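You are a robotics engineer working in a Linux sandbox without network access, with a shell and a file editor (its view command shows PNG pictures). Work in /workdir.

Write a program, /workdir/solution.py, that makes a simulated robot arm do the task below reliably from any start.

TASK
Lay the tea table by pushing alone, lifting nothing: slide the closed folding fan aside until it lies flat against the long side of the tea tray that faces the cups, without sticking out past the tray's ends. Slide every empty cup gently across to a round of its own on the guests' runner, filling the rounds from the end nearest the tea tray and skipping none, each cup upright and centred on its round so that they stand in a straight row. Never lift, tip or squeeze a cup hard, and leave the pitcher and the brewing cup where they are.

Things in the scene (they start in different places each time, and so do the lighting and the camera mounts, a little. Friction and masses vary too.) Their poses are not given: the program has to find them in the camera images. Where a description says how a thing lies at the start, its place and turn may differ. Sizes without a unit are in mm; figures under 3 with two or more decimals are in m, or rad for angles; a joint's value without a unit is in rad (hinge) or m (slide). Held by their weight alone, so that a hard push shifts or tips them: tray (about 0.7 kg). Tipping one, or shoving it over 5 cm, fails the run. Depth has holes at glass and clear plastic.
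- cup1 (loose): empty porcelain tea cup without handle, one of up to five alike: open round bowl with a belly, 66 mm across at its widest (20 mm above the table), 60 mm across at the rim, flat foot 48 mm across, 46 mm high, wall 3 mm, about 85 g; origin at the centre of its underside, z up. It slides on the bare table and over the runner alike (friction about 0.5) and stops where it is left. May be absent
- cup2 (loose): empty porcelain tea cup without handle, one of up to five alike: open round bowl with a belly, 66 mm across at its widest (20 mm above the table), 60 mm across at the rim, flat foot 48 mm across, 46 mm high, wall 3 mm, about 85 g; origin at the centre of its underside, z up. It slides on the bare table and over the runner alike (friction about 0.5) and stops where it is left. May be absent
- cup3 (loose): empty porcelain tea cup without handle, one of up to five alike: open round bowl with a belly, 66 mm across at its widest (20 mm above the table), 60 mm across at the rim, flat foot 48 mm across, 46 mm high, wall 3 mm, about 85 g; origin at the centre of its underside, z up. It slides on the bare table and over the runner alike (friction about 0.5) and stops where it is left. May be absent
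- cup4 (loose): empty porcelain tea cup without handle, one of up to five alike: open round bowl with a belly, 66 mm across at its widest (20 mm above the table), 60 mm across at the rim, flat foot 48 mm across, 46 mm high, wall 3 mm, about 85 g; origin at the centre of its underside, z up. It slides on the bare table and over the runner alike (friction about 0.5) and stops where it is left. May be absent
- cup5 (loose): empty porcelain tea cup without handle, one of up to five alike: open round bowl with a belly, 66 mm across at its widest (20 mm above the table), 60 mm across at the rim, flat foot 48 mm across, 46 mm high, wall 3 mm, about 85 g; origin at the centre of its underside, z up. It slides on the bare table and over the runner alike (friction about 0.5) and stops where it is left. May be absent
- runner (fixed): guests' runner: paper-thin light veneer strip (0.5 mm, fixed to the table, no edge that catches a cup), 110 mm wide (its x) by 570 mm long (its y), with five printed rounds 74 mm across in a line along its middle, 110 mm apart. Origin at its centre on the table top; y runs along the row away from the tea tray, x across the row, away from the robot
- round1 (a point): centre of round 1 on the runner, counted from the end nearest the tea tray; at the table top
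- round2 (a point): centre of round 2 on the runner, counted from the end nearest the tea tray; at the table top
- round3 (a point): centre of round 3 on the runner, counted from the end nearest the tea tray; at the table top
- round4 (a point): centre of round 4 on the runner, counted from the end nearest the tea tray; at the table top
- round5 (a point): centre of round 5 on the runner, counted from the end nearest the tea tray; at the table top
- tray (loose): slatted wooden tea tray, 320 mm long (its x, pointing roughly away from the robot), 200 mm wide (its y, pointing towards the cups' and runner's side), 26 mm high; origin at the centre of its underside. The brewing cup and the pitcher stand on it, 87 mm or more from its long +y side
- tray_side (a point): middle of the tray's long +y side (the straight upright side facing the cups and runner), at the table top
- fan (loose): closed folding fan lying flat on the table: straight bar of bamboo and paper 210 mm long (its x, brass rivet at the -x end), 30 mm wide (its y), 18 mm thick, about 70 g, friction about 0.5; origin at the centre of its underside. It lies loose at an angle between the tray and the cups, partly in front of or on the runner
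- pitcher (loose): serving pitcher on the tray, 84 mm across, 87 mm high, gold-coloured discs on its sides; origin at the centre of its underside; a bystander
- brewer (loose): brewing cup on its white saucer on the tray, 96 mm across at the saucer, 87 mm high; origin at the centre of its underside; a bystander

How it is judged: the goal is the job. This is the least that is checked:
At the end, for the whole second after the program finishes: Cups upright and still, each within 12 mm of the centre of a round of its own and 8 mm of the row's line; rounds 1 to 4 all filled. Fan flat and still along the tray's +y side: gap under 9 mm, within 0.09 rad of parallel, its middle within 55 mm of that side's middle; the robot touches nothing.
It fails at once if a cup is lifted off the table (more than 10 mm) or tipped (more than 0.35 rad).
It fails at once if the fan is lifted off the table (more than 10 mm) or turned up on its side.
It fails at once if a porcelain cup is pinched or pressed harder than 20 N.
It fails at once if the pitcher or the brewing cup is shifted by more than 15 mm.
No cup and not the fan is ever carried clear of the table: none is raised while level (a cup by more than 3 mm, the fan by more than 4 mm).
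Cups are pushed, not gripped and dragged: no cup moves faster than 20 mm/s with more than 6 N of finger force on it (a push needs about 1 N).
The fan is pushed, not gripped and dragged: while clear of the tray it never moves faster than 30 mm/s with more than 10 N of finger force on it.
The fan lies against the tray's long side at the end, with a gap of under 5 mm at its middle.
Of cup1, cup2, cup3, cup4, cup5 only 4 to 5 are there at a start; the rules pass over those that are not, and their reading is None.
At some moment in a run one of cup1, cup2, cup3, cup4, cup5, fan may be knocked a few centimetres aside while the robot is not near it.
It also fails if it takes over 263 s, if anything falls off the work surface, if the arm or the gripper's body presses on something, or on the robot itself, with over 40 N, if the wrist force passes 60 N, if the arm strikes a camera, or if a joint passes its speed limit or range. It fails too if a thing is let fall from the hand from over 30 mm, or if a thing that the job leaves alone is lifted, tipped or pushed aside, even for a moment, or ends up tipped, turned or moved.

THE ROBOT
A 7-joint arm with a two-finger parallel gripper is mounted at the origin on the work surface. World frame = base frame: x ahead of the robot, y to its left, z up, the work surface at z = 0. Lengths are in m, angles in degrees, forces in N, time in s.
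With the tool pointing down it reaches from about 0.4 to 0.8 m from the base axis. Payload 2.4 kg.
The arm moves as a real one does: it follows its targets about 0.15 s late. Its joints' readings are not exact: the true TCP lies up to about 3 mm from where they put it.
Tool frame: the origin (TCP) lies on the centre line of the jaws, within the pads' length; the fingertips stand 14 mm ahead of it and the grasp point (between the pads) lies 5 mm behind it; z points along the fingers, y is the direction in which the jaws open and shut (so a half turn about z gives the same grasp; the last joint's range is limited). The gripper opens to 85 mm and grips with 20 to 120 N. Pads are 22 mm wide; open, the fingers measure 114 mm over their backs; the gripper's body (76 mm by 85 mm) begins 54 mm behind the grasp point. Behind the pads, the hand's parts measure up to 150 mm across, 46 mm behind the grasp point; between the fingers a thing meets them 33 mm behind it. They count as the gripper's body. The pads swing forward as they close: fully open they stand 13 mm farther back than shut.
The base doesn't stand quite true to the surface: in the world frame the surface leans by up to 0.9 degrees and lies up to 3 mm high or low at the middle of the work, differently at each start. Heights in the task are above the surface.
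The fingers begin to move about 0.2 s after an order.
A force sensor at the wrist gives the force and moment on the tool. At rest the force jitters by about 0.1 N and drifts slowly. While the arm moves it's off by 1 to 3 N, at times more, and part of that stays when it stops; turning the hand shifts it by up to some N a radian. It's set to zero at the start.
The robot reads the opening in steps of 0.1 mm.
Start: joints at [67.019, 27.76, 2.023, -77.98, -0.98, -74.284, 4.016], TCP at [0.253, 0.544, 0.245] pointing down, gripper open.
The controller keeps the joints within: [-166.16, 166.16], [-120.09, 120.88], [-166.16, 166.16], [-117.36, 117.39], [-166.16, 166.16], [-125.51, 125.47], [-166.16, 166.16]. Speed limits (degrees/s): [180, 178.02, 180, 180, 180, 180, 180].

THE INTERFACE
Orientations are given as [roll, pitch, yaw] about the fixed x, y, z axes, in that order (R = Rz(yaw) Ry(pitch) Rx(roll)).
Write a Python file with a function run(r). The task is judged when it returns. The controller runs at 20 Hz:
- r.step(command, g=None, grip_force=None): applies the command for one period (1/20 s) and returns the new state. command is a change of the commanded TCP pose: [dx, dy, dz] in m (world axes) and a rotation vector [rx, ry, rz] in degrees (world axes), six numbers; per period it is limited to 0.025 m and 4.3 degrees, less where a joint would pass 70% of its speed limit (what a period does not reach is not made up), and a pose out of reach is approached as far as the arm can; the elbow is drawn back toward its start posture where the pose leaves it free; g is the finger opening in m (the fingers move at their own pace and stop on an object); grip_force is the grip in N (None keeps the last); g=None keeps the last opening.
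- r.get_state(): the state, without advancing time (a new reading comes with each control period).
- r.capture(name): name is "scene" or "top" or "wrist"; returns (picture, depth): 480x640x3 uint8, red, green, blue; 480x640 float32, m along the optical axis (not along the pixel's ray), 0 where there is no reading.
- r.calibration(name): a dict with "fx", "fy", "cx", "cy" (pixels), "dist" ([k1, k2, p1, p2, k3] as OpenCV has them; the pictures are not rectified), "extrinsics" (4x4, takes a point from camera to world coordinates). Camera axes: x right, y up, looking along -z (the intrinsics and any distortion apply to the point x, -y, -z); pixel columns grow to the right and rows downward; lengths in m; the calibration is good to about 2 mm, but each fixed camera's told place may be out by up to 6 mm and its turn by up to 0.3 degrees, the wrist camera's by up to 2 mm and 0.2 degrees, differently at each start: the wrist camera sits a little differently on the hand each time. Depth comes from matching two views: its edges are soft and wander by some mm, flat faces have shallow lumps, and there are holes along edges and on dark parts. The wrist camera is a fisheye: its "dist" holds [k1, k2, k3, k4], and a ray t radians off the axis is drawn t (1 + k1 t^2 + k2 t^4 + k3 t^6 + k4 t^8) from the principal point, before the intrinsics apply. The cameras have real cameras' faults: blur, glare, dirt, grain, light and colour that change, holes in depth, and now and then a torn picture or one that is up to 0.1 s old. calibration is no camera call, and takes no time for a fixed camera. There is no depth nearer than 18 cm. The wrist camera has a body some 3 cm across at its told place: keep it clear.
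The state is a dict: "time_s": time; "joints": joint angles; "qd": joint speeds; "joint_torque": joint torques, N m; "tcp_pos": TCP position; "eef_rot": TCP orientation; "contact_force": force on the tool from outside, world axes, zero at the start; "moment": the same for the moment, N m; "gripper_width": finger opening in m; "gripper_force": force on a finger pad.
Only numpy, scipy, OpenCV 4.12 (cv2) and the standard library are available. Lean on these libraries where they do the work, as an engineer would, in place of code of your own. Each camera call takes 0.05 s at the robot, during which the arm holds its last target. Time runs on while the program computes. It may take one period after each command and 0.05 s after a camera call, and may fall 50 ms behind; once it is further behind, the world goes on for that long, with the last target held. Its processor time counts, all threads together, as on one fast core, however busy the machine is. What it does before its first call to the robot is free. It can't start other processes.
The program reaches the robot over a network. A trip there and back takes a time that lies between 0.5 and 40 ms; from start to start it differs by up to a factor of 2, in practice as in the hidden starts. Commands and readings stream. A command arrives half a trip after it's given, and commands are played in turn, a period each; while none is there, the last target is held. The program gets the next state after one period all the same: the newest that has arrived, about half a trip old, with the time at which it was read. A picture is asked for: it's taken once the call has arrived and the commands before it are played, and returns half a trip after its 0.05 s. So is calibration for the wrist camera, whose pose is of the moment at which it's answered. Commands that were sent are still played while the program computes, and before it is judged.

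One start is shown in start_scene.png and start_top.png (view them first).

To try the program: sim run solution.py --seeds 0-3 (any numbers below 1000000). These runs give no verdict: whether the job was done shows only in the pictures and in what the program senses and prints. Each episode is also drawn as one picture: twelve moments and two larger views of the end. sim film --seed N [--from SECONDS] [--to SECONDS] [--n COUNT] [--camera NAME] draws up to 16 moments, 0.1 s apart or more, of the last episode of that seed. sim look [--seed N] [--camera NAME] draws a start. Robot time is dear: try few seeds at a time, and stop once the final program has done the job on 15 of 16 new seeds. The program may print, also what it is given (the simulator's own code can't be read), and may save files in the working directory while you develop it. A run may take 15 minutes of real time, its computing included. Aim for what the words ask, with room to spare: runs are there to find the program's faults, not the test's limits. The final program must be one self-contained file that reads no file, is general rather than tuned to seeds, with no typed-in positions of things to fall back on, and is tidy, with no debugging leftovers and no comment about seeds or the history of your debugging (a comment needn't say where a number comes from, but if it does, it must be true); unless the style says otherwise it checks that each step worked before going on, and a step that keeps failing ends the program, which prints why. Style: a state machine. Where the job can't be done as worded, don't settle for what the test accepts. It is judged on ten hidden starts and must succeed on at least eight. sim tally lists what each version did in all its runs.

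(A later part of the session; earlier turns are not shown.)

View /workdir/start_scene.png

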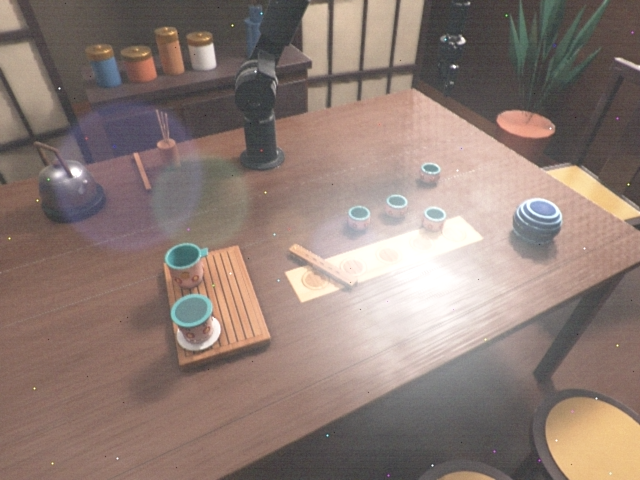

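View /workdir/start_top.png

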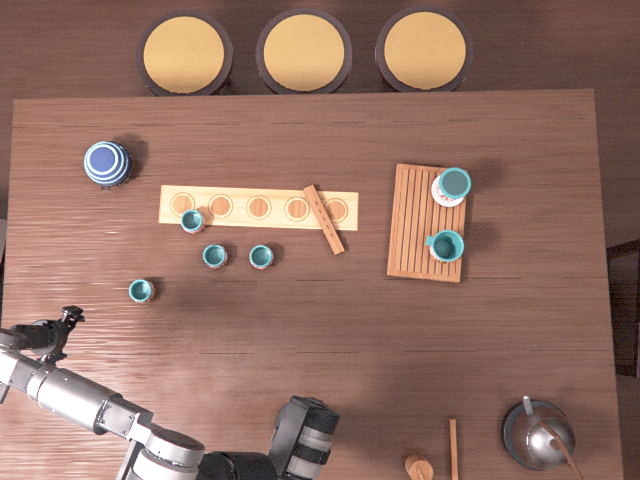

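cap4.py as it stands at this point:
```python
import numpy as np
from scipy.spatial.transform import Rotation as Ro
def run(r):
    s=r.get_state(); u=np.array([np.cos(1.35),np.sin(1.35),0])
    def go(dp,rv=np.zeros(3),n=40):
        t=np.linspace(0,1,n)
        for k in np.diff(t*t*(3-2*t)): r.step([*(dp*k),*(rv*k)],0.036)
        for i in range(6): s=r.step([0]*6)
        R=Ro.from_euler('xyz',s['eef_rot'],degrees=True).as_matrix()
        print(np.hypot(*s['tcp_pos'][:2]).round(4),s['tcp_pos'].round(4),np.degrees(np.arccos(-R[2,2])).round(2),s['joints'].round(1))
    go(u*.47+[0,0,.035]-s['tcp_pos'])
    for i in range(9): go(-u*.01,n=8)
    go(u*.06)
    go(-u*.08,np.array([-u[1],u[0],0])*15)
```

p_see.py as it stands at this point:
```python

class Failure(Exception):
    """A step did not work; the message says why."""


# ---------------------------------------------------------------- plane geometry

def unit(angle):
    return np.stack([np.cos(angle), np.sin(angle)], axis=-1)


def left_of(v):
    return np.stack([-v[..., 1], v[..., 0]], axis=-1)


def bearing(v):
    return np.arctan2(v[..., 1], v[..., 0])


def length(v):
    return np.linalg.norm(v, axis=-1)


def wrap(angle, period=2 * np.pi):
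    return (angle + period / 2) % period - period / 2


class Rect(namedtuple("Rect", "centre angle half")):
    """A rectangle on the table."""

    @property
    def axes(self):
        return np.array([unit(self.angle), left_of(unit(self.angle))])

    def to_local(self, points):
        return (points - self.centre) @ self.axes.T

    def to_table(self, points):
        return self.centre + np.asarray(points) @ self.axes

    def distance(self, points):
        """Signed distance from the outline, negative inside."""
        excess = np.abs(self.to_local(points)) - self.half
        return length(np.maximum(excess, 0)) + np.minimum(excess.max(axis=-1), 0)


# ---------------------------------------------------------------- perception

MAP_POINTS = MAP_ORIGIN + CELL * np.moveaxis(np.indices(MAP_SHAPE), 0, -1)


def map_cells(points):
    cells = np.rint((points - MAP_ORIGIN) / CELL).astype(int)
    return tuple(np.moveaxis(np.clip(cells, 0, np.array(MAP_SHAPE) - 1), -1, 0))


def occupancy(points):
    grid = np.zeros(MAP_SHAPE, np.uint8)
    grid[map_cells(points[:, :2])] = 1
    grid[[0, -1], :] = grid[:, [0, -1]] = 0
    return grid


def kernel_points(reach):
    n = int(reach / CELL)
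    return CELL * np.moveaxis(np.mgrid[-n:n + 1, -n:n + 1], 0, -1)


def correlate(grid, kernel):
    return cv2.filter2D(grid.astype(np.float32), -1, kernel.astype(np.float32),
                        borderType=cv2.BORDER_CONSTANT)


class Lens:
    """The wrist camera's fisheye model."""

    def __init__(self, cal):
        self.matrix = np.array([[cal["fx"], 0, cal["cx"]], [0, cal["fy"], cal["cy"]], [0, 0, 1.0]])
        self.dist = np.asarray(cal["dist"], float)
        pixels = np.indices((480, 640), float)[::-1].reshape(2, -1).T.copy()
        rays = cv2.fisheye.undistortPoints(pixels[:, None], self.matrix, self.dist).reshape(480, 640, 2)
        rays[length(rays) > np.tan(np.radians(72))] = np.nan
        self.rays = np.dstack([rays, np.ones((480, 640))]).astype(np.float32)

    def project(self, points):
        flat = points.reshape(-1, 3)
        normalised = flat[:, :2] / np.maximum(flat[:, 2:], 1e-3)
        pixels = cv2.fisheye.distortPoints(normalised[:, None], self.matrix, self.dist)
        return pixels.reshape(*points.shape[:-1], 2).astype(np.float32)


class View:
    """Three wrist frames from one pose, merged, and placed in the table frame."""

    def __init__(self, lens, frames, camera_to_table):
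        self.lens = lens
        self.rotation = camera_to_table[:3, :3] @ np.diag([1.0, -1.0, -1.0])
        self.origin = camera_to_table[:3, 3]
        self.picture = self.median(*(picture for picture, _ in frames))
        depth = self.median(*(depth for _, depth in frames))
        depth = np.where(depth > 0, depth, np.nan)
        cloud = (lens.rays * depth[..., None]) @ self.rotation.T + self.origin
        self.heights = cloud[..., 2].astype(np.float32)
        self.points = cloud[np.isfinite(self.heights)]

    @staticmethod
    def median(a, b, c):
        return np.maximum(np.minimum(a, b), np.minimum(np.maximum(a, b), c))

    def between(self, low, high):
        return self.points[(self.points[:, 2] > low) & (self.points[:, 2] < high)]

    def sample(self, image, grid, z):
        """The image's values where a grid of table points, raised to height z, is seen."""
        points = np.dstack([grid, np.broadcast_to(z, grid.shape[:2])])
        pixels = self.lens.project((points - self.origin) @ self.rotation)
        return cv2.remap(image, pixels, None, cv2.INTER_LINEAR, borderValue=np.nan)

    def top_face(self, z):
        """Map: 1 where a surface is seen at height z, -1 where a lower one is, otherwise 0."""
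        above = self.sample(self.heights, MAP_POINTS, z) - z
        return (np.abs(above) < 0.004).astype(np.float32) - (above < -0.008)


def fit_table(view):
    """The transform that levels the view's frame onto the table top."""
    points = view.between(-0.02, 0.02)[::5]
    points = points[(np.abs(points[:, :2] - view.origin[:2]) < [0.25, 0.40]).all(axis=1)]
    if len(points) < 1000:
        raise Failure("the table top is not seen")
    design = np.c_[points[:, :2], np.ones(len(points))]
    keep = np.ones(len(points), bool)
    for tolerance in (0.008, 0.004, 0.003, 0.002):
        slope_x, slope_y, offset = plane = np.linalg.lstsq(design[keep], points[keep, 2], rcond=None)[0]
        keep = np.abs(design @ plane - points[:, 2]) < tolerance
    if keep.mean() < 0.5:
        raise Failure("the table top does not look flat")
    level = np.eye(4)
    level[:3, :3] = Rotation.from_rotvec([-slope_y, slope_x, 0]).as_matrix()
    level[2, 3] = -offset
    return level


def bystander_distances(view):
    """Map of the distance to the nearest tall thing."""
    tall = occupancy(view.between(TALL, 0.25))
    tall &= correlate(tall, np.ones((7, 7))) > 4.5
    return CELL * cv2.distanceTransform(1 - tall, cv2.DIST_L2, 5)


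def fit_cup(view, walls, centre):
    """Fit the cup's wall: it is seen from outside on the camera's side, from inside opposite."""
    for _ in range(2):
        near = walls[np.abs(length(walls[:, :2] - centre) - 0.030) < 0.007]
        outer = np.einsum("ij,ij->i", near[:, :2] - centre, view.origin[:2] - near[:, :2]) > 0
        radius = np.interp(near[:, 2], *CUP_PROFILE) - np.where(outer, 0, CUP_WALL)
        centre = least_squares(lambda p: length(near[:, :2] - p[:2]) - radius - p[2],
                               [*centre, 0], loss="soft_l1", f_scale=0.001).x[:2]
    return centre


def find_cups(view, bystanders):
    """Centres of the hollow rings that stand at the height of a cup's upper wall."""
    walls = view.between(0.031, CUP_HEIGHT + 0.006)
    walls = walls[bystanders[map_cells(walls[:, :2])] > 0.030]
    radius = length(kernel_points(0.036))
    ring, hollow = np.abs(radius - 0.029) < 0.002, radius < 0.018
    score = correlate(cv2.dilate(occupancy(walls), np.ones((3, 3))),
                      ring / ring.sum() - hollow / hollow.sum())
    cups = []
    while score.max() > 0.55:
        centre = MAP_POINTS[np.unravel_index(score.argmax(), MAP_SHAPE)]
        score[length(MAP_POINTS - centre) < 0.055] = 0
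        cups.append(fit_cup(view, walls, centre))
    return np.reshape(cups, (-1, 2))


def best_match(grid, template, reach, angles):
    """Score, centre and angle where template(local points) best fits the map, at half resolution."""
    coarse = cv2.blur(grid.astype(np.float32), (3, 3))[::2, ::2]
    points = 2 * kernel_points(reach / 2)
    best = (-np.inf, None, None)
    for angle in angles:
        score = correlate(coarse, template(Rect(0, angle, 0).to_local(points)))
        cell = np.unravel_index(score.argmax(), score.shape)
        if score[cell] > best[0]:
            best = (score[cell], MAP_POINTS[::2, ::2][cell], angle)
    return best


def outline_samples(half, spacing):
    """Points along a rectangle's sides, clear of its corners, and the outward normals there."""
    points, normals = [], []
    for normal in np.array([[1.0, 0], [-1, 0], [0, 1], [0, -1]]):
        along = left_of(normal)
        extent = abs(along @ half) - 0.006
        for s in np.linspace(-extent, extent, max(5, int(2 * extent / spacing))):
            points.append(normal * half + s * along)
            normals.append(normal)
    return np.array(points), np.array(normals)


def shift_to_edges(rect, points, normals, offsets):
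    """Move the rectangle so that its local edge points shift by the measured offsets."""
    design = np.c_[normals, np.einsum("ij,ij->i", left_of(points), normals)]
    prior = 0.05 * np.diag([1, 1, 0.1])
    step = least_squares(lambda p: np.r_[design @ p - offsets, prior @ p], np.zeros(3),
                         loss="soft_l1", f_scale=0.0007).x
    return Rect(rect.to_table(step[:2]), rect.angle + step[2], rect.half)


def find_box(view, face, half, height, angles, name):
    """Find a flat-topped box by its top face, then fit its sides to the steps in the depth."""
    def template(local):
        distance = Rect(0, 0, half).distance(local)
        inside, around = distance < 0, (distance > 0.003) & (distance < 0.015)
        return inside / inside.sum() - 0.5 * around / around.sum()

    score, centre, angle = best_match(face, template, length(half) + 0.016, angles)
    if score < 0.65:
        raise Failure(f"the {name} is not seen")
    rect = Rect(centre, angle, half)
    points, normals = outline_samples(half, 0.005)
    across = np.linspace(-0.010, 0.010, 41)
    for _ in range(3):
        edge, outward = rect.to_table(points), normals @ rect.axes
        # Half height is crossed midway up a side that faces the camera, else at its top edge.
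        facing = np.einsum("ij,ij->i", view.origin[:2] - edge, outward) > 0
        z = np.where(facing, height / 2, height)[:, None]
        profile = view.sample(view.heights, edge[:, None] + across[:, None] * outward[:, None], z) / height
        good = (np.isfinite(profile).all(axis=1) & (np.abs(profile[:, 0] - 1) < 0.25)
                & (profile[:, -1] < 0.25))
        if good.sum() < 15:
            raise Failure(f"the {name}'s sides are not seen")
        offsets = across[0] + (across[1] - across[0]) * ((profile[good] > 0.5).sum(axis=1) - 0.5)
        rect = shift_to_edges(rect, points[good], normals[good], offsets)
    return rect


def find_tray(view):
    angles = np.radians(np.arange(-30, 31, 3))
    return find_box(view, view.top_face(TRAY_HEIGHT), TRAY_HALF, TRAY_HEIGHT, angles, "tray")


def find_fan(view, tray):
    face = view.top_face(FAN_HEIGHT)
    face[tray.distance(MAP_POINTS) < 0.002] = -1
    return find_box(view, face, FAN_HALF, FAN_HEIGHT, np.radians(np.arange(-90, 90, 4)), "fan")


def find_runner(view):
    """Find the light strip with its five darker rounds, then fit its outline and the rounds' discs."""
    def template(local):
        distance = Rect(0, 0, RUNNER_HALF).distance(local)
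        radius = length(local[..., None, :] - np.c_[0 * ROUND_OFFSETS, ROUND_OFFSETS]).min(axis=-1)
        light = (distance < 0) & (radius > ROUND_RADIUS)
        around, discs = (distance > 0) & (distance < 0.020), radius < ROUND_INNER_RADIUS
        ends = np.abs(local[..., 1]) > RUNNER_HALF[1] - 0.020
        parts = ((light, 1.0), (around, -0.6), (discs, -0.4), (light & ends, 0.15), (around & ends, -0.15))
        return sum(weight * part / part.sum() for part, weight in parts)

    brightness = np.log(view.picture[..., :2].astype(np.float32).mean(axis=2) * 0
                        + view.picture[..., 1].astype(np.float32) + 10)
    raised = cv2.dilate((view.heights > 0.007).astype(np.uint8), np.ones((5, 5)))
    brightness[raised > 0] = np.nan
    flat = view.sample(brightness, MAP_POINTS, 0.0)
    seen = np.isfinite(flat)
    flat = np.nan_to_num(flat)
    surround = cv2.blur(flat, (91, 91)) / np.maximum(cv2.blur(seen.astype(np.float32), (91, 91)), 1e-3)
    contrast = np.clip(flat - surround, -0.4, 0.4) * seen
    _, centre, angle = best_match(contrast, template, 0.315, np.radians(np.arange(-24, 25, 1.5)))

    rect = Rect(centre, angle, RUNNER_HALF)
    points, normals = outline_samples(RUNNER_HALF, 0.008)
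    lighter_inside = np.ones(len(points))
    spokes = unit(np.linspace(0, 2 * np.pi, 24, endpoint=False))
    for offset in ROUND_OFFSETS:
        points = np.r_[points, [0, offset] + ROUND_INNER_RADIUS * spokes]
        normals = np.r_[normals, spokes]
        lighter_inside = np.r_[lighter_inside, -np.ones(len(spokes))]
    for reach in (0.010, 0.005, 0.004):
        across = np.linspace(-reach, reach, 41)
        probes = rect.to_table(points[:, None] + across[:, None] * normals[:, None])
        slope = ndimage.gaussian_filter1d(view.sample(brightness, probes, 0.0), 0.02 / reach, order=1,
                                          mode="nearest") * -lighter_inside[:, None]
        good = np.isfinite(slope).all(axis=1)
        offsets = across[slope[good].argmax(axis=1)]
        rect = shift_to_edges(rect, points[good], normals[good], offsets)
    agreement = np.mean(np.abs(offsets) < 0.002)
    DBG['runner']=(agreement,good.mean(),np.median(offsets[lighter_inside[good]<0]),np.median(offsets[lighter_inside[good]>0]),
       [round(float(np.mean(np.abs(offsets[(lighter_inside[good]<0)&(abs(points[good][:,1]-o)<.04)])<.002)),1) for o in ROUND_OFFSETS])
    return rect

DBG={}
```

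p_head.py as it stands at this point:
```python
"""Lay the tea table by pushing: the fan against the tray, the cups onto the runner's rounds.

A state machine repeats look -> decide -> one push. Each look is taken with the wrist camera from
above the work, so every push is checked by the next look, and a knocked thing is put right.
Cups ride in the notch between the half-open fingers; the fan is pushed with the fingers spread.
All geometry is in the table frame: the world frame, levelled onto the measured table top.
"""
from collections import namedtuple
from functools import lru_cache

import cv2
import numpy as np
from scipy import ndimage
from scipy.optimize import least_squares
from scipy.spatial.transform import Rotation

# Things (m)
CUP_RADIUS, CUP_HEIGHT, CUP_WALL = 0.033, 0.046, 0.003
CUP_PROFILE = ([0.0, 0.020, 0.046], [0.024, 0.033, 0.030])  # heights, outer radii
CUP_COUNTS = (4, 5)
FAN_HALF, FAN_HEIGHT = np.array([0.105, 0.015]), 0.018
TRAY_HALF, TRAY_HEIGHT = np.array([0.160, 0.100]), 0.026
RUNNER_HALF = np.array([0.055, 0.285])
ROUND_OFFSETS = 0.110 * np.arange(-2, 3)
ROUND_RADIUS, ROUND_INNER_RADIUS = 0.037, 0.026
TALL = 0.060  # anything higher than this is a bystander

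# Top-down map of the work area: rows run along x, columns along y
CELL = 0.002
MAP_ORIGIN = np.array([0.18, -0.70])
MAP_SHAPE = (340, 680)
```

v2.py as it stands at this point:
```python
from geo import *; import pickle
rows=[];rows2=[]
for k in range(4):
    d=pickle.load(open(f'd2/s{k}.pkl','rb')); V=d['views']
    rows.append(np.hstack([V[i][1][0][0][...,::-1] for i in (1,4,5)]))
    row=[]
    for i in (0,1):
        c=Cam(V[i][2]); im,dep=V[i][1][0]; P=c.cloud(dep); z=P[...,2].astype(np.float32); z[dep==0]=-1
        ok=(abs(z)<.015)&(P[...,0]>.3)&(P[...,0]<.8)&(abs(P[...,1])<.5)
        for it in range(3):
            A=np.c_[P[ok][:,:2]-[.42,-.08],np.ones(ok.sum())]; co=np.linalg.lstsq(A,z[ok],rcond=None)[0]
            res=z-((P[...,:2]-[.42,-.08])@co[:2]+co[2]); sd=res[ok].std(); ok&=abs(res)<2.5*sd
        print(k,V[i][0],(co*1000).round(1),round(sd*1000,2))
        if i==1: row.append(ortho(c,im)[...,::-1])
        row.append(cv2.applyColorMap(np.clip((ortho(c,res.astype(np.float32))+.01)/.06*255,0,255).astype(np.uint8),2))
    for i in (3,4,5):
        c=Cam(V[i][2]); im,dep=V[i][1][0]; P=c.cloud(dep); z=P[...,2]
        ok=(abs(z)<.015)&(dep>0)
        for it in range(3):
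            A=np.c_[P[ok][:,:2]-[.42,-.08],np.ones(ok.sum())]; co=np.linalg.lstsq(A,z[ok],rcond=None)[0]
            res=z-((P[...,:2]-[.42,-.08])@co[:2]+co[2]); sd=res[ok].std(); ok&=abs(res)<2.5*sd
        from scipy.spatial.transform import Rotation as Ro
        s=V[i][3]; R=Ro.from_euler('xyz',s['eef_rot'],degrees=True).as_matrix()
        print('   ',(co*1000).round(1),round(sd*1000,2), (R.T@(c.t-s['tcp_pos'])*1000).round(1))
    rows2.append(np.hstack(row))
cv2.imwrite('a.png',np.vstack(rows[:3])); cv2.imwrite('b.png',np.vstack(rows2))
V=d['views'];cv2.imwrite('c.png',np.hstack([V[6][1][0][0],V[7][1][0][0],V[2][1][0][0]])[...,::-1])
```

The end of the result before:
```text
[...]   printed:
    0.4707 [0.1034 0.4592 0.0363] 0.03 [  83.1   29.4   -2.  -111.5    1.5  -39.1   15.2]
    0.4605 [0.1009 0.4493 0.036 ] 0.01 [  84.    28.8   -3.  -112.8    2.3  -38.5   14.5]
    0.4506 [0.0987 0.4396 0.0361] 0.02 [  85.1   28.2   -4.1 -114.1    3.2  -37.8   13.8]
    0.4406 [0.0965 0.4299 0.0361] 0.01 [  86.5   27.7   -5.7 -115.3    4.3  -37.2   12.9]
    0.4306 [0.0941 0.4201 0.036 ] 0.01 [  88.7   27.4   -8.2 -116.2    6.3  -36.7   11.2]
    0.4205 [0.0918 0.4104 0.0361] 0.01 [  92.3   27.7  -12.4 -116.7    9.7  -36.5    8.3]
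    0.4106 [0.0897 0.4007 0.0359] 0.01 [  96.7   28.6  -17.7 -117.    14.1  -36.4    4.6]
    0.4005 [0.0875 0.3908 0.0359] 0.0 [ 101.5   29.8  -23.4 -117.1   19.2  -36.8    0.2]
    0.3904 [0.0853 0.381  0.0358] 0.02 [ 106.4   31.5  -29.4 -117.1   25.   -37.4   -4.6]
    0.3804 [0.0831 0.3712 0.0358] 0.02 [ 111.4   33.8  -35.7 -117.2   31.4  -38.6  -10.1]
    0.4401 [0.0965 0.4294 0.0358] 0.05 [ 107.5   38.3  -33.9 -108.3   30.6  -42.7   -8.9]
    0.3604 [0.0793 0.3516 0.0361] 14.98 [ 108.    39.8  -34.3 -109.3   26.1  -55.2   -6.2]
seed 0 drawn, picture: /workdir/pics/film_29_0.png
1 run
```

```bash
cd /workdir; python3 - <<'E'
s=open('cap4.py').read()
s=s[:s.index("    go(u*.47")]+"""    go(u*.40+[0,0,.13]-s['tcp_pos'])
    go(np.array([0,0,-.1]),n=20)
    for i in range(4): go(-u*.02,n=10)
    go(u*.2,n=60)
    go(np.array([0,0,.3])-u*.08,n=30)
    go(u*0,n=20)
"""
open('cap4.py','w').write(s)
E
sim run cap4.py --seeds 0
```

```text
seed 0: ran (14.06 s)
  peaks (forces smoothed over 0.04 s; joint_speed as a share of its limit): {'wrist_N': 0.71, 'joint_speed': 0.47}
  printed:
    0.4004 [0.0875 0.3907 0.1313] 0.03 [  91.5   14.2  -10.4 -116.7    3.4  -49.3   14.1]
    0.4005 [0.0878 0.3907 0.0313] 0.01 [ 101.6   30.5  -23.6 -117.1   20.1  -36.2   -0.6]
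    0.3808 [0.0831 0.3716 0.031 ] 0.04 [ 111.3   34.6  -35.7 -117.2   32.5  -38.1  -11.1]
    0.3605 [0.0788 0.3517 0.0307] 0.03 [ 121.1   42.5  -50.1 -117.3   48.6  -43.7  -24.7]
    0.3398 [0.0754 0.3313 0.0301] 0.26 [ 130.3   67.2  -73.9 -117.3   75.4  -66.   -45.6]
    0.3351 [0.0723 0.3272 0.0337] 0.58 [ 129.7   83.7  -85.9 -117.3   85.9  -83.9  -52.2]
    0.5357 [0.1169 0.5228 0.0339] 0.54 [111.8  59.  -52.9 -88.4  52.  -60.3 -20.4]
    0.4553 [0.0993 0.4443 0.333 ] 0.6 [117.2  20.8 -46.6 -84.5  15.  -81.8   5.1]
    0.4545 [0.0997 0.4434 0.3331] 0.66 [108.2  15.2 -32.5 -86.8   8.2 -81.1  10.2]
seed 0 drawn, picture: /workdir/pics/film_30_0.png
1 run
```

```bash
cd /workdir; python3 - <<'E'
s=open('p_see.py').read()
s=s.replace("""np.log(view.picture[..., :2].astype(np.float32).mean(axis=2) * 0
                        + view.picture[..., 1].astype(np.float32) + 10)""","np.log(view.picture[..., 1].astype(np.float32) + 10)")
s=s[:s.index("    agreement = np.mean")]+'''    # A match that is off by a whole round would leave one end round without its disc.
    for offset in ROUND_OFFSETS:
        on_disc = (lighter_inside[good] < 0) & (np.abs(points[good, 1] - offset) < ROUND_RADIUS)
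        if on_disc.sum() >= 12 and np.mean(np.abs(offsets[on_disc]) < 0.002) < 0.45:
            raise Failure("the runner's rounds are not clear")
    if good.mean() < 0.3 or np.mean(np.abs(offsets) < 0.002) < 0.75:
        raise Failure("the runner is not seen")
    return rect


Scene = namedtuple("Scene", "cups fan tray rounds bystanders")


def read_scene(view):
    bystanders = bystander_distances(view)
    tray = find_tray(view)
    rounds = find_runner(view).to_table(np.c_[0 * ROUND_OFFSETS, ROUND_OFFSETS])
    if length(rounds[0] - tray.centre) > length(rounds[-1] - tray.centre):
        rounds = rounds[::-1]
    if tray.to_local(rounds[0])[1] < 0:
        tray = tray._replace(angle=tray.angle + np.pi)
    return Scene(find_cups(view, bystanders), find_fan(view, tray), tray, rounds, bystanders)
'''
s=s.replace("ROUND_INNER_RADIUS","DISC_RADIUS")
open('p_see.py','w').write(s)
s=open('p_head.py').read()
s=s.replace("ROUND_RADIUS, ROUND_INNER_RADIUS = 0.037, 0.026","ROUND_RADIUS, DISC_RADIUS = 0.037, 0.0268  # a round's outer ring, and the dark disc in it")
s+='''# Hand and arm (m, s, N)
PAD_HALF_WIDTH, FINGER_THICKNESS = 0.011, 0.017
CUP_OPENING, FAN_OPENING = 0.036, 0.078
NOTCH_DEPTH = np.sqrt(CUP_RADIUS ** 2 - (CUP_OPENING / 2) ** 2)  # finger fronts to the cup's centre
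RUN_UP = 0.009  # the fingers come down this far behind what they push
CUP_TIP_HEIGHT, FAN_TIP_HEIGHT, HOVER_HEIGHT = 0.009, 0.006, 0.115
REACH = (0.32, 0.79)
UPRIGHT_RADIUS, WRIST_LENGTH = 0.41, 0.30  # nearer the base the hand leans, to spare the elbow
BYSTANDER_CLEARANCE = 0.090
LOOKOUTS = np.array([[0.43, 0.06, 0.35], [0.47, 0.12, 0.36], [0.40, 0.00, 0.38], [0.48, -0.02, 0.33]])
PERIOD = 0.05
TRAVEL_SPEED, PUSH_SPEED, TOUCH_SPEED, CREEP_SPEED = 0.25, 0.060, 0.018, 0.004
JAM_FORCE, TRAY_FORCE = 6.0, 1.7

# Fan steering
TURN_RADIUS, MAX_SLIP = 0.11, np.radians(20)
CREEP_GAP = 0.007  # the last stretch to the tray goes by feel, and at most as far again

# What counts as done, and when to stop trying
CUP_TOLERANCE = 0.004
FAN_GAP_TOLERANCE, FAN_ANGLE_TOLERANCE, FAN_OFFSET_TOLERANCE = 0.0025, 0.025, 0.035
MAX_SETBACKS, MAX_PUSHES_PER_JOB, LAST_PUSH_TIME = 5, 6, 240.0

'''
s=s.replace("from functools import lru_cache\n","from enum import Enum, auto\nfrom functools import lru_cache\n")
open('p_head.py','w').write(s)
E
cat > p_plan.py <<'E'


# ---------------------------------------------------------------- planning

# path: the middle of the fingers' front faces, from where they come down; headings: the way they
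# face along it; to_tray: go on by feel at the end; goal: the round that a cup should end on.
Push = namedtuple("Push", "job opening tip_height path headings to_tray goal", defaults=(False, None))


def lean_angle(points):
    return np.arcsin(np.clip((UPRIGHT_RADIUS - length(points)) / WRIST_LENGTH, 0, 1))


def lean_overhang(points):
    """How far leaning fingers stand out at the height of a cup's rim."""
    return 0.025 * np.tan(lean_angle(points))


def footprint(front, heading, opening):
    """The part of the table that the fingers, and the links between them, cover."""
    half = np.array([PAD_HALF_WIDTH + 0.002, opening / 2 + FINGER_THICKNESS])
    return Rect(front - half[0] * unit(heading), heading, half)


def hand_can_stand(scene, points):
    radius = length(points)
    return ((radius > REACH[0]) & (radius < REACH[1])
            & (scene.bystanders[map_cells(points)] > BYSTANDER_CLEARANCE))


def outline(rect):
    corners = rect.half * np.array([[1, 1], [1, -1], [-1, -1], [-1, 1]])
    return rect.to_table(np.r_[outline_samples(rect.half, 0.012)[0], corners])


class CupPlanner:
    """Finds straight pushes that clear everything else. Costs are roughly seconds."""

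    STEPS = (np.arange(0.04, 0.32, 0.03)[:, None, None]
             * unit(np.radians(np.arange(0, 360, 10)))).reshape(-1, 2)

    def __init__(self, scene):
        self.scene = scene
        tray_outline = outline(scene.tray)
        self.edges = np.r_[outline(scene.fan), tray_outline[scene.tray.to_local(tray_outline)[:, 1] > 0]]

    @staticmethod
    def hand_line(start, end):
        """Where the finger fronts come down and where they stop, and their direction."""
        direction = unit(bearing(end - start))
        first = start - (NOTCH_DEPTH + RUN_UP) * direction
        return first - lean_overhang(first)[..., None] * direction, end - NOTCH_DEPTH * direction, direction

    def push(self, job, start, end, goal=None):
        first, last, direction = self.hand_line(start, end)
        return Push(job, CUP_OPENING, CUP_TIP_HEIGHT, np.array([first, last]),
                    np.full(2, bearing(direction)), goal=goal)

    def costs(self, starts, ends, others):
        """The cost of pushing a cup from each start to each end; infinite where it cannot be done."""
        starts, ends = np.broadcast_arrays(np.atleast_2d(starts), np.atleast_2d(ends))
        first, last, direction = self.hand_line(starts, ends)
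        obstacles = np.r_[others, self.edges]
        radii = np.r_[np.full(len(others), CUP_RADIUS), np.zeros(len(self.edges))]
        along = direction @ obstacles.T - np.sum(direction * first, axis=1)[:, None]
        aside = np.abs(left_of(direction) @ obstacles.T - np.sum(left_of(direction) * first, axis=1)[:, None])

        def clearance(back, front, half_width):
            beyond = np.maximum(np.maximum(back - along, along - front), 0)
            return np.hypot(beyond, np.maximum(aside - half_width, 0)) - radii

        half_length, half_width = footprint(0, 0.0, CUP_OPENING).half
        lead, stroke = length(starts - first)[:, None], length(last - first)[:, None]
        landing = clearance(-2 * half_length, 0, half_width).min(axis=1) - lean_overhang(first)
        passing = clearance(0, stroke, half_width).min(axis=1)
        cup_before = clearance(lead, lead, 0) - CUP_RADIUS
        cup_during = clearance(lead, stroke + NOTCH_DEPTH, 0) - CUP_RADIUS
        closing_in = np.where(cup_during < cup_before - 0.0005, cup_during, np.inf).min(axis=1)
        possible = ((landing > 0.006) & (passing > 0.003) & (closing_in > 0.005)
                    & hand_can_stand(self.scene, first) & hand_can_stand(self.scene, last))
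        tightness = sum(np.clip(1 - room / 0.016, 0, 1) for room in (landing, passing, closing_in))
        cost = 8 + stroke[:, 0] / PUSH_SPEED + 8 * tightness + 25 * lean_angle(first) + 25 * lean_angle(last)
        return np.where(possible, cost, np.inf)

    def stops(self, cup, others):
        """Places one push away where a cup may wait in good view, and what it costs to get there."""
        places = cup + self.STEPS
        runner_ends = self.scene.rounds[[0, -1]]
        places = places[(places[:, 0] > 0.35) & (length(places) > 0.43) & (length(places) < 0.74)
                        & (places[:, 0] < runner_ends[:, 0].max() + 0.06)
                        & (places[:, 1] > runner_ends[:, 1].min() - 0.06)
                        & (places[:, 1] < runner_ends[:, 1].max() + 0.20)]
        costs = self.costs(cup, places, others)
        return places[np.isfinite(costs)], costs[np.isfinite(costs)]

    def route(self, cup, goal, others):
        """The cost of the best way to the goal in one or two pushes, and where its first push ends."""
        best = (self.costs(cup, goal, others)[0], goal)
        if best[0] > 20 and length(others - goal).min(initial=1) > 2 * CUP_RADIUS:
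            places, costs = self.stops(cup, others)
            costs = costs + self.costs(places, goal, others)
            if costs.min(initial=np.inf) < best[0]:
                best = (costs.min(), places[costs.argmin()])
        return best

    def next_push(self, filled):
        """The first push of the cheapest way to fill the open rounds in order."""
        cups, rounds = self.scene.cups, self.scene.rounds
        open_rounds = [k for k in range(len(cups)) if k not in filled]
        loose = frozenset(range(len(cups))) - set(filled.values())

        def others(waiting, cup):
            done = open_rounds[:len(open_rounds) - len(waiting)]
            return np.r_[cups[[*(waiting - {cup}), *filled.values()]], rounds[done]]

        @lru_cache(maxsize=None)
        def best(waiting):
            if not waiting:
                return 0.0, None, None
            options = []
            for cup in waiting:
                cost, end = self.route(cups[cup], rounds[open_rounds[-len(waiting)]], others(waiting, cup))
                if np.isinf(cost):
                    cost, end = 50.0 + 10 * len(waiting), None
                options.append((cost + best(waiting - {cup})[0], cup, end))
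            return min(options, key=lambda option: (waiting == loose and option[2] is None, option[0]))

        job, goal = f"round {open_rounds[0] + 1}", rounds[open_rounds[0]]
        _, cup, end = best(loose)
        if end is None:
            return self.make_room(job, loose, goal)
        return self.push(job, cups[cup], end, goal if np.array_equal(end, goal) else None)

    def make_room(self, job, loose, goal):
        """No cup can get to the goal: move one so that the crowd around the goal and the cups thins out."""
        def crowding(places, others):
            return np.clip(0.13 - length(places[..., None, :] - others), 0, None).sum(axis=-1)

        best = (-0.005, None, None)
        for cup in loose:
            start, others = self.scene.cups[cup], np.delete(self.scene.cups, cup, axis=0)
            places, costs = self.stops(start, others)
            avoid = np.r_[others, [goal, goal]]
            change = crowding(places, avoid) - crowding(start, avoid) + 0.001 * (costs - 10)
            if change.min(initial=0) < best[0]:
                best = (change.min(), start, places[change.argmin()])
        if best[1] is None:
            raise Failure(f"no cup has a free way to {job}")
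        return self.push(job, best[1], best[2])

    def clear_fan_way(self, room):
        """Move a cup out of the fan's way; room(points) is the clearance a cup has there."""
        best = (np.inf, None, None)
        blockers = room(self.scene.cups) < 0
        for cup, start in enumerate(self.scene.cups):
            places, costs = self.stops(start, np.delete(self.scene.cups, cup, axis=0))
            nearest_round = length(places[:, None] - self.scene.rounds[:len(self.scene.cups)]).min(axis=1)
            costs = np.where(room(places) > 0.008, costs + 10 * nearest_round, np.inf)
            if blockers[cup] and costs.min(initial=np.inf) < best[0]:
                best = (costs.min(), start, places[costs.argmin()])
        if best[1] is None:
            return self.make_room("fan", range(len(self.scene.cups)), self.scene.cups[blockers][0])
        return self.push("fan", best[1], best[2])


def fan_error(fan, tray):
    """The fan's offset along the tray's side, its gap at the middle, and its angle to that side."""
    offset, out = tray.to_local(fan.centre)
    return offset, out - TRAY_HALF[1] - FAN_HALF[1], wrap(fan.angle - tray.angle, np.pi)


def fan_is_placed(scene):
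    offset, gap, angle = fan_error(scene.fan, scene.tray)
    return gap < FAN_GAP_TOLERANCE and abs(angle) < FAN_ANGLE_TOLERANCE and abs(offset) < FAN_OFFSET_TOLERANCE


def steer_fan(offset, gap, angle):
    """Rows of (offset, gap, angle) leading to the tray, in moves that keep the fan on both fingers."""
    step, track = 0.002, [(offset, gap, angle)]
    while gap > CREEP_GAP:
        left = gap - CREEP_GAP
        course = np.clip(1.5 * np.arctan2(-offset, left + 0.005), -1.0, 1.0)
        limit = left / TURN_RADIUS
        wanted = np.clip(course - np.clip(course, -MAX_SLIP / 2, MAX_SLIP / 2), -limit, limit)
        turn = step * max(1 / TURN_RADIUS, abs(angle) / gap)
        angle += np.clip(wanted - angle, -turn, turn)
        course = angle + np.clip(course - angle, -MAX_SLIP, MAX_SLIP)
        offset, gap = offset + step * np.sin(course), gap - step * np.cos(course)
        track.append((offset, gap, angle))
    return np.array(track)


def fan_pushes(scene):
    """Possible pushes on the fan, best first, each with the places the fan passes through."""
    fan, tray = scene.fan, scene.tray
    offset, gap, angle = fan_error(fan, tray)
    axis = unit(tray.angle + angle)

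    def broadside():
        track = steer_fan(offset, gap, angle)
        centres = tray.to_table(track[:, :2] + [0, TRAY_HALF[1] + FAN_HALF[1]])
        headings = tray.angle + track[:, 2] - np.pi / 2
        path = centres - FAN_HALF[1] * unit(headings)
        path, headings = np.r_[[path[0] - RUN_UP * unit(headings[0])], path], np.r_[headings[0], headings]
        places = [Rect(c, tray.angle + a, FAN_HALF) for c, a in zip(centres[::3], track[::3, 2])]
        return Push("fan", FAN_OPENING, FAN_TIP_HEIGHT, path, headings, to_tray=True), places

    def endwise(shift):
        direction = np.sign(shift) * axis
        end = fan.centre - FAN_HALF[0] * direction
        # Beside the tray the fingers stand a little off the fan's middle.
        beside = tray.to_local(end)[1] - TRAY_HALF[1]
        end = end + np.clip(FINGER_THICKNESS + 0.004 - beside, 0, 0.006) * tray.axes[1]
        travel = np.linspace(-RUN_UP - lean_overhang(end), abs(shift), 12)[:, None] * direction
        places = [fan._replace(centre=fan.centre + move) for move in travel[1:]]
        return Push("fan", 0.0, FAN_TIP_HEIGHT, end + travel, np.full(12, bearing(direction))), places

    def miss(shift):
        """How far off the tray's middle the fan would arrive after sliding along itself first."""
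        gap_after = gap + shift * np.sin(angle)
        if shift * np.sin(angle) < -0.003 and gap_after < FAN_HALF[0] * abs(np.sin(angle)):
            return np.inf
        return abs(steer_fan(offset + shift * np.cos(angle), gap_after, angle)[-1, 0])

    if miss(0.0) < FAN_OFFSET_TOLERANCE - 0.008:
        return [broadside()]
    shift = min(np.r_[np.arange(-0.16, -0.015, 0.005), np.arange(0.02, 0.165, 0.005)],
                key=lambda s: miss(s) + 0.15 * abs(s))
    return [endwise(shift), broadside()] if gap > 0.03 else [endwise(shift)]


def plan_fan_push(scene):
    """A push on the fan or, if a cup stands in its way, on that cup."""
    blocked = []
    for push, places in fan_pushes(scene):
        hands = [footprint(p, h, push.opening) for p, h in zip(push.path, push.headings)]
        if not hand_can_stand(scene, push.path).all() or hands[0].distance(outline(scene.tray)).min() < 0.002:
            continue

        def room(points, hands=hands, places=places):
            landing = hands[0].distance(points) - 0.007 - lean_overhang(hands[0].centre)
            passing = [rect.distance(points) - 0.002 for rect in hands[1::3] + places[2:]]
            return np.min([landing, *passing], axis=0) - CUP_RADIUS

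        if (room(scene.cups) >= 0).all():
            return push
        blocked.append(room)
    if not blocked:
        raise Failure("the hand cannot get behind the fan")
    return CupPlanner(scene).clear_fan_way(blocked[0])


def filled_rounds(scene):
    """{round: cup} for the rounds, among those to be filled, that have a cup centred on them."""
    distances = length(scene.rounds[:len(scene.cups), None] - scene.cups)
    return {k: row.argmin() for k, row in enumerate(distances) if row.min() < CUP_TOLERANCE}


def plan(scene):
    """The next push, or None when the table is laid."""
    if not fan_is_placed(scene):
        return plan_fan_push(scene)
    filled = filled_rounds(scene)
    return CupPlanner(scene).next_push(filled) if len(filled) < len(scene.cups) else None
E
cat > p_act.py <<'E'


# ---------------------------------------------------------------- motion

def tip_ahead(opening):
    """How far the fingertips stand ahead of the TCP: they swing back as the fingers open."""
    return np.interp(opening, [0, 0.036, 0.050, 0.070, 0.085], [0.014, 0.013, 0.011, 0.0065, 0.001])


def hand_pose(front, heading, opening, tip_height, backwards):
    """TCP position and rotation that put the finger fronts at a point, the lowest corner at tip_height."""
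    lean = Rotation.from_rotvec(np.r_[left_of(front) / length(front) * lean_angle(front), 0])
    rotation = lean * Rotation.from_euler("xz", [np.pi, heading + np.pi * backwards])
    tip = tip_ahead(opening)
    corners = [[x * PAD_HALF_WIDTH, y * (opening / 2 + 0.010), tip] for x in (-1, 1) for y in (-1, 1)]
    contact = rotation.apply([-PAD_HALF_WIDTH if backwards else PAD_HALF_WIDTH, 0, tip - 0.010])
    return np.r_[front - contact[:2], tip_height - rotation.apply(corners)[:, 2].min()], rotation


class Arm:
    """Moves the hand through table-frame poses and takes the wrist camera's views."""

    def __init__(self, robot):
        self.robot = robot
        self.state = robot.get_state()
        self.lens = Lens(robot.calibration("wrist"))
        self.to_table = np.eye(4)
        self.opening = None
        self.resync()

    def resync(self):
        """At rest: count further moves from the pose that the arm reports."""
        self.position = self.to_table[:3, :3] @ self.state["tcp_pos"] + self.to_table[:3, 3]
        self.rotation = (Rotation.from_matrix(self.to_table[:3, :3])
                         * Rotation.from_euler("xyz", self.state["eef_rot"], degrees=True))

    def step(self, position, rotation):
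        turn = (rotation * self.rotation.inv()).as_rotvec(degrees=True)
        command = np.array([position - self.position, turn]) @ self.to_table[:3, :3]
        self.state = self.robot.step(command.ravel(), self.opening)
        self.position, self.rotation = position, rotation

    def hold(self, seconds):
        """Stand still; returns the force on the hand at the end of that time."""
        forces = []
        for _ in range(round(seconds / PERIOD)):
            self.step(self.position, self.rotation)
            forces.append(self.state["contact_force"])
        return np.mean(forces[-3:], axis=0)

    def check_force(self, at_rest):
        if at_rest is not None and length(self.state["contact_force"] - at_rest) > JAM_FORCE:
            raise Failure("the hand met resistance")

    def move(self, position, rotation, speed=TRAVEL_SPEED, at_rest=None):
        """A smooth straight move; given the force at rest, it stops at an obstacle."""
        start, start_rotation = self.position, self.rotation
        # Turning by Euler yaw, not the shortest way, keeps the last joint within its range.
        angles = [(r * Rotation.from_euler("x", np.pi)).as_euler("xyz") for r in (start_rotation, rotation)]
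        seconds = max(length(position - start) / speed, length(angles[1] - angles[0]) / np.radians(48), 0.3)
        for t in np.linspace(0, 1, int(seconds / PERIOD) + 2)[1:]:
            share = t * t * (3 - 2 * t)
            turned = Rotation.from_euler("xyz", angles[0] + share * (angles[1] - angles[0]))
            self.step(start + share * (position - start), turned * Rotation.from_euler("x", np.pi))
            self.check_force(at_rest)

    def go_to(self, position, rotation):
        """Move, come to rest, and check that the hand has arrived."""
        for _ in range(3):
            self.move(position, rotation)
            self.hold(0.35)
            self.resync()
            if length(self.position - position) < 0.004 and (rotation * self.rotation.inv()).magnitude() < 0.01:
                return
        raise Failure("the arm does not reach its pose")

    def rise(self):
        if self.position[2] < HOVER_HEIGHT:
            self.move(np.r_[self.position[:2], HOVER_HEIGHT], self.rotation, 0.12)

    def view(self, level=False):
        """Look with the wrist camera; if asked, level the table frame on what it sees."""
        frames = [self.robot.capture("wrist") for _ in range(3)]
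        camera = np.asarray(self.robot.calibration("wrist")["extrinsics"])
        if level:
            self.to_table = fit_table(View(self.lens, frames, camera))
            self.resync()
        return View(self.lens, frames, self.to_table @ camera)


class Stroke:
    """Carries out one planned push."""

    def __init__(self, arm, push, drift):
        self.arm, self.push = arm, push
        self.path = push.path - drift
        self.travel = np.r_[0, np.cumsum(length(np.diff(self.path, axis=0)))]
        middle = len(self.path) // 2
        self.backwards = abs(wrap(push.headings[middle] - 0.5 * bearing(self.path[middle]))) > np.radians(110)
        self.done = 0.0
        self.at_rest = None

    def pose(self, distance, tip_height=None):
        """The hand's pose some way along the path, which goes on straight beyond its ends."""
        heading = np.interp(distance, self.travel, self.push.headings)
        front = np.array([np.interp(distance, self.travel, c) for c in self.path.T])
        front += (distance - np.clip(distance, 0, self.travel[-1])) * unit(heading)
        return hand_pose(front, heading, self.push.opening, tip_height or self.push.tip_height, self.backwards)

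    def advance(self, distance):
        self.done += distance
        self.arm.step(*self.pose(self.done))
        self.arm.check_force(self.at_rest)

    def hover(self):
        """Go above the start, and check that the fingers have room to come down."""
        self.arm.opening = self.push.opening
        self.arm.go_to(*self.pose(0, HOVER_HEIGHT))
        if abs(self.arm.state["gripper_width"] - self.push.opening) > 0.003:
            raise Failure("the fingers are not at their opening")
        landing = footprint(self.push.path[0], self.push.headings[0], self.push.opening)
        raised = self.arm.view().between(0.014, TALL)
        if np.sum(landing.distance(raised[:, :2]) < -0.001) > 60:
            raise Failure("something stands where the fingers would come down")

    def lower(self):
        self.at_rest = self.arm.hold(0.15)
        self.arm.move(*self.pose(0, CUP_HEIGHT + 0.012), 0.12, self.at_rest)
        self.arm.move(*self.pose(0), 0.05, self.at_rest)
        self.at_rest = self.arm.hold(0.3)

    def slide(self):
        """Meet the thing slowly, push it along the path, and slow down to a stop."""
        def speed_limit(distance):
            return np.sqrt(2 * 0.08 * max(distance, 0))

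        while self.done < self.travel[-1] - 1e-6:
            left = self.travel[-1] - self.done
            speed = min(PUSH_SPEED, TOUCH_SPEED + speed_limit(self.done - 2 * RUN_UP), speed_limit(left / 2))
            self.advance(min(speed * PERIOD, left))
        self.arm.hold(0.3)

    def feel_for_tray(self):
        """Creep on until the fan meets the tray and the force rises."""
        forward = unit(self.push.headings[-1])
        free = self.arm.hold(0.15)[:2] @ forward
        while self.done < self.travel[-1] + 2 * CREEP_GAP:
            self.advance(CREEP_SPEED * PERIOD)
            if free - self.arm.state["contact_force"][:2] @ forward > TRAY_FORCE:
                return

    def withdraw(self):
        """Back away from the thing, then rise."""
        if self.done > 0:
            position, rotation = self.pose(self.done)
            heading = np.interp(self.done, self.travel, self.push.headings)
            position = position - np.r_[0.006 * unit(heading), 0]
            self.arm.step(self.arm.position + 0.2 * (position - self.arm.position), rotation)
            self.arm.move(position, rotation, 0.03)
        self.arm.rise()


# ---------------------------------------------------------------- the state machine

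class State(Enum):
    LOOK = auto()
    PLAN = auto()
    HOVER = auto()
    LOWER = auto()
    SLIDE = auto()
    WITHDRAW = auto()
    DONE = auto()
    STOPPED = auto()


class TeaTable:
    """Each state's method does its step and returns the next state, or raises Failure."""

    def __init__(self, robot):
        self.arm = Arm(robot)
        self.scene = self.stroke = None
        self.cup_count = min(CUP_COUNTS)
        self.drift = np.zeros(2)  # where cups end up, relative to where the hand was sent
        self.aimed_at = None
        self.lookout = self.setbacks = 0
        self.pushes = Counter()

    def run(self):
        state = State.LOOK
        while state not in (State.DONE, State.STOPPED):
            try:
                state = getattr(self, state.name.lower())()
            except Failure as failure:
                state = self.recover(state, failure)

    def say(self, text):
        print(f"[{self.arm.state['time_s']:5.1f} s] {text}")

    def recover(self, state, failure):
        self.setbacks += 1
        self.aimed_at = None
        self.say(f"{state.name} failed: {failure}")
        if state in (State.LOWER, State.SLIDE):
            self.stroke.withdraw()
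        if state in (State.LOOK, State.PLAN):
            self.lookout = (self.lookout + 1) % len(LOOKOUTS)
        if self.setbacks >= MAX_SETBACKS:
            return self.stop(f"{self.setbacks} failures without a push in between, the last: {failure}")
        return State.LOOK

    def stop(self, reason):
        self.say(f"STOPPED, the table is not laid: {reason}")
        return State.STOPPED

    def look(self):
        self.arm.opening = 0.0
        self.arm.go_to(LOOKOUTS[self.lookout], Rotation.from_euler("x", np.pi))
        scene = read_scene(self.arm.view(level=True))
        if not self.cup_count <= len(scene.cups) <= max(CUP_COUNTS):
            raise Failure(f"{len(scene.cups)} cups are seen")
        self.scene, self.cup_count = scene, len(scene.cups)
        if self.aimed_at is not None:
            miss = min(scene.cups - self.aimed_at, key=length)
            if length(miss) < 0.008:
                self.drift = np.clip(self.drift + 0.6 * miss, -0.005, 0.005)
            self.aimed_at = None
        return State.PLAN

    def plan(self):
        push = choose_push(self.scene)
        if push is None:
            offset, gap, angle = fan_error(self.scene.fan, self.scene.tray)
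            misses = length(self.scene.rounds[:self.cup_count, None] - self.scene.cups).min(axis=1)
            self.say(f"done: cups {np.round(1000 * misses, 1)} mm off their rounds; fan gap {1000 * gap:.1f} mm, "
                     f"{1000 * offset:.0f} mm off the tray's middle, {angle:.3f} rad off parallel")
            return State.DONE
        if self.arm.state["time_s"] > LAST_PUSH_TIME:
            return self.stop(f"no time left for {push.job}")
        if self.pushes[push.job] >= MAX_PUSHES_PER_JOB:
            return self.stop(f"{push.job} is still not right after {MAX_PUSHES_PER_JOB} pushes")
        self.stroke = Stroke(self.arm, push, self.drift)
        return State.HOVER

    def hover(self):
        self.stroke.hover()
        return State.LOWER

    def lower(self):
        self.stroke.lower()
        return State.SLIDE

    def slide(self):
        push = self.stroke.push
        self.say(f"pushing {1000 * self.stroke.travel[-1]:.0f} mm for {push.job}")
        self.pushes[push.job] += 1
        self.stroke.slide()
        if push.to_tray:
            self.stroke.feel_for_tray()
        self.aimed_at, self.setbacks = push.goal, 0
        return State.WITHDRAW

    def withdraw(self):
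        self.stroke.withdraw()
        return State.LOOK


def run(r):
    cv2.setNumThreads(1)
    TeaTable(r).run()
E
sed -i 's/^def plan(scene)/def choose_push(scene)/' p_plan.py; sed -i 's/import namedtuple/import Counter, namedtuple/' p_head.py
cat p_head.py p_see.py p_plan.py p_act.py > solution.py
cat > t_plan.py <<'E'
import pickle,glob,time,sys
from solution import *
cv2.setNumThreads(1)
try: scenes=pickle.load(open('scenes.pkl','rb'))
except Exception:
    data=[pickle.load(open(f,'rb')) for f in sorted(glob.glob('d3/*'))]
    for k in range(4):
        v=pickle.load(open(f'd2/s{k}.pkl','rb'))['views'][1]; data.append((v[1]+v[1][:1],v[2]))
    lens=Lens(data[0][1]); scenes=[]
    for fr,cal in data:
        E=cal['extrinsics']; scenes.append(read_scene(View(lens,fr,fit_table(View(lens,fr,E))@E)))
    pickle.dump(scenes,open('scenes.pkl','wb'))
def valid(cups,fan,tray):
    d=length(cups[:,None]-cups)+np.eye(len(cups))
    return d.min()>.066 and fan.distance(cups).min()>.033 and tray.distance(cups).min()>.033 and tray.distance(outline(fan)).min()>-.0005
def knock(s,rng):
    for _ in range(100):
        d=unit(rng.uniform(0,7))*rng.uniform(.02,.05); k=rng.integers(len(s.cups)+1); cups=s.cups.copy(); fan=s.fan
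        if k<len(cups): cups[k]+=d
        else: fan=Rect(fan.centre+d,fan.angle+rng.uniform(-.3,.3),fan.half)
        if valid(cups,fan,s.tray): return s._replace(cups=cups,fan=fan)
    return s
def sim(s,rng,kn):
    log=[];tm=0; lean=0
    for i in range(22):
        if i==kn: s=knock(s,rng)
        t=time.time()
        try: p=choose_push(s)
        except Failure as e: return log+['FAIL '+str(e)],tm,lean,s
        tm=max(tm,time.time()-t)
        if p is None: return log,tm,lean,s
        lean=max(lean,np.degrees(lean_angle(p.path).max()))
        u=unit(p.headings[-1])
        if p.opening==CUP_OPENING:
            k=length(s.cups-(p.path[0]+.037*u)).argmin(); cups=s.cups.copy(); cups[k]=p.path[-1]+NOTCH_DEPTH*u+rng.normal(0,.001,2); s=s._replace(cups=cups)
            log.append((p.job[-1] if p.job!='fan' else 'c')+('' if p.goal is not None else 'w'))
        elif p.to_tray:
            o=s.tray.to_local(p.path[-1]+.015*u)[0]; s=s._replace(fan=Rect(s.tray.to_table([o,.115]),s.tray.angle,FAN_HALF)); log.append('F%d'%(o*1000))
        else:
            s=s._replace(fan=s.fan._replace(centre=s.fan.centre+u*(length(p.path[-1]-p.path[0])-RUN_UP))); log.append('E')
    return log+['FAIL loop'],tm,lean,s
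if __name__=='__main__':
    rng=np.random.default_rng(0)
    for s in scenes:
        l,tm,lean,_=sim(s,rng,-1); print(np.round(fan_error(s.fan,s.tray),3),' '.join(l),round(tm,2),round(lean))
E
python3 t_plan.py
```

```text
[ 0.047  0.136 -0.009] F0 1w 1 2 3 4 5 0.09 0
[0.014 0.186 0.601] F0 1 2 3 4 5 0.07 0
[-0.043  0.239  0.214] cw F0 1w 1 2 3 4 0.04 5
[0.106 0.116 0.288] E F0 1w 1 2 3 4 5 0.07 0
[0.023 0.13  0.257] F0 1w 1 2 3 4 5 0.06 2
[-0.035  0.389  0.426] cw F0 1 2 3 4 5 0.06 0
[0.075 0.311 0.512] F0 1 2 3 4 5 0.06 0
[0.075 0.186 0.017] F0 1w 1 2 3 4 0.03 0
[0.055 0.088 0.051] F6 1 2 3 4 5 0.04 3
[-0.017  0.297  0.569] F0 1 2 3 4w 4 5 0.07 0
[ 0.062  0.109 -0.452] F0 1 2 3 4 0.02 0
[0.047 0.1   0.01 ] F0 1 2w 2 3 4 5 0.07 0
[ 0.     0.223 -0.787] cw F0 1 2 3 4 0.03 0
[-0.007  0.136 -0.129] F0 1 2 3 4 0.03 0
[ 0.088  0.324 -0.612] F0 1w 1 2 3 4 0.04 0
[ 0.041  0.111 -0.519] F0 1 2 3 4 0.02 0
[0.073 0.174 0.441] F0 1 2 3 4 0.02 0
[-0.024  0.197  0.345] F0 1 2 3 4 0.03 0
[-0.048  0.161 -0.255] F0 1 2 3 4 5 0.08 0
[0.008 0.244 0.476] F0 1 2 3 4 0.02 1
```

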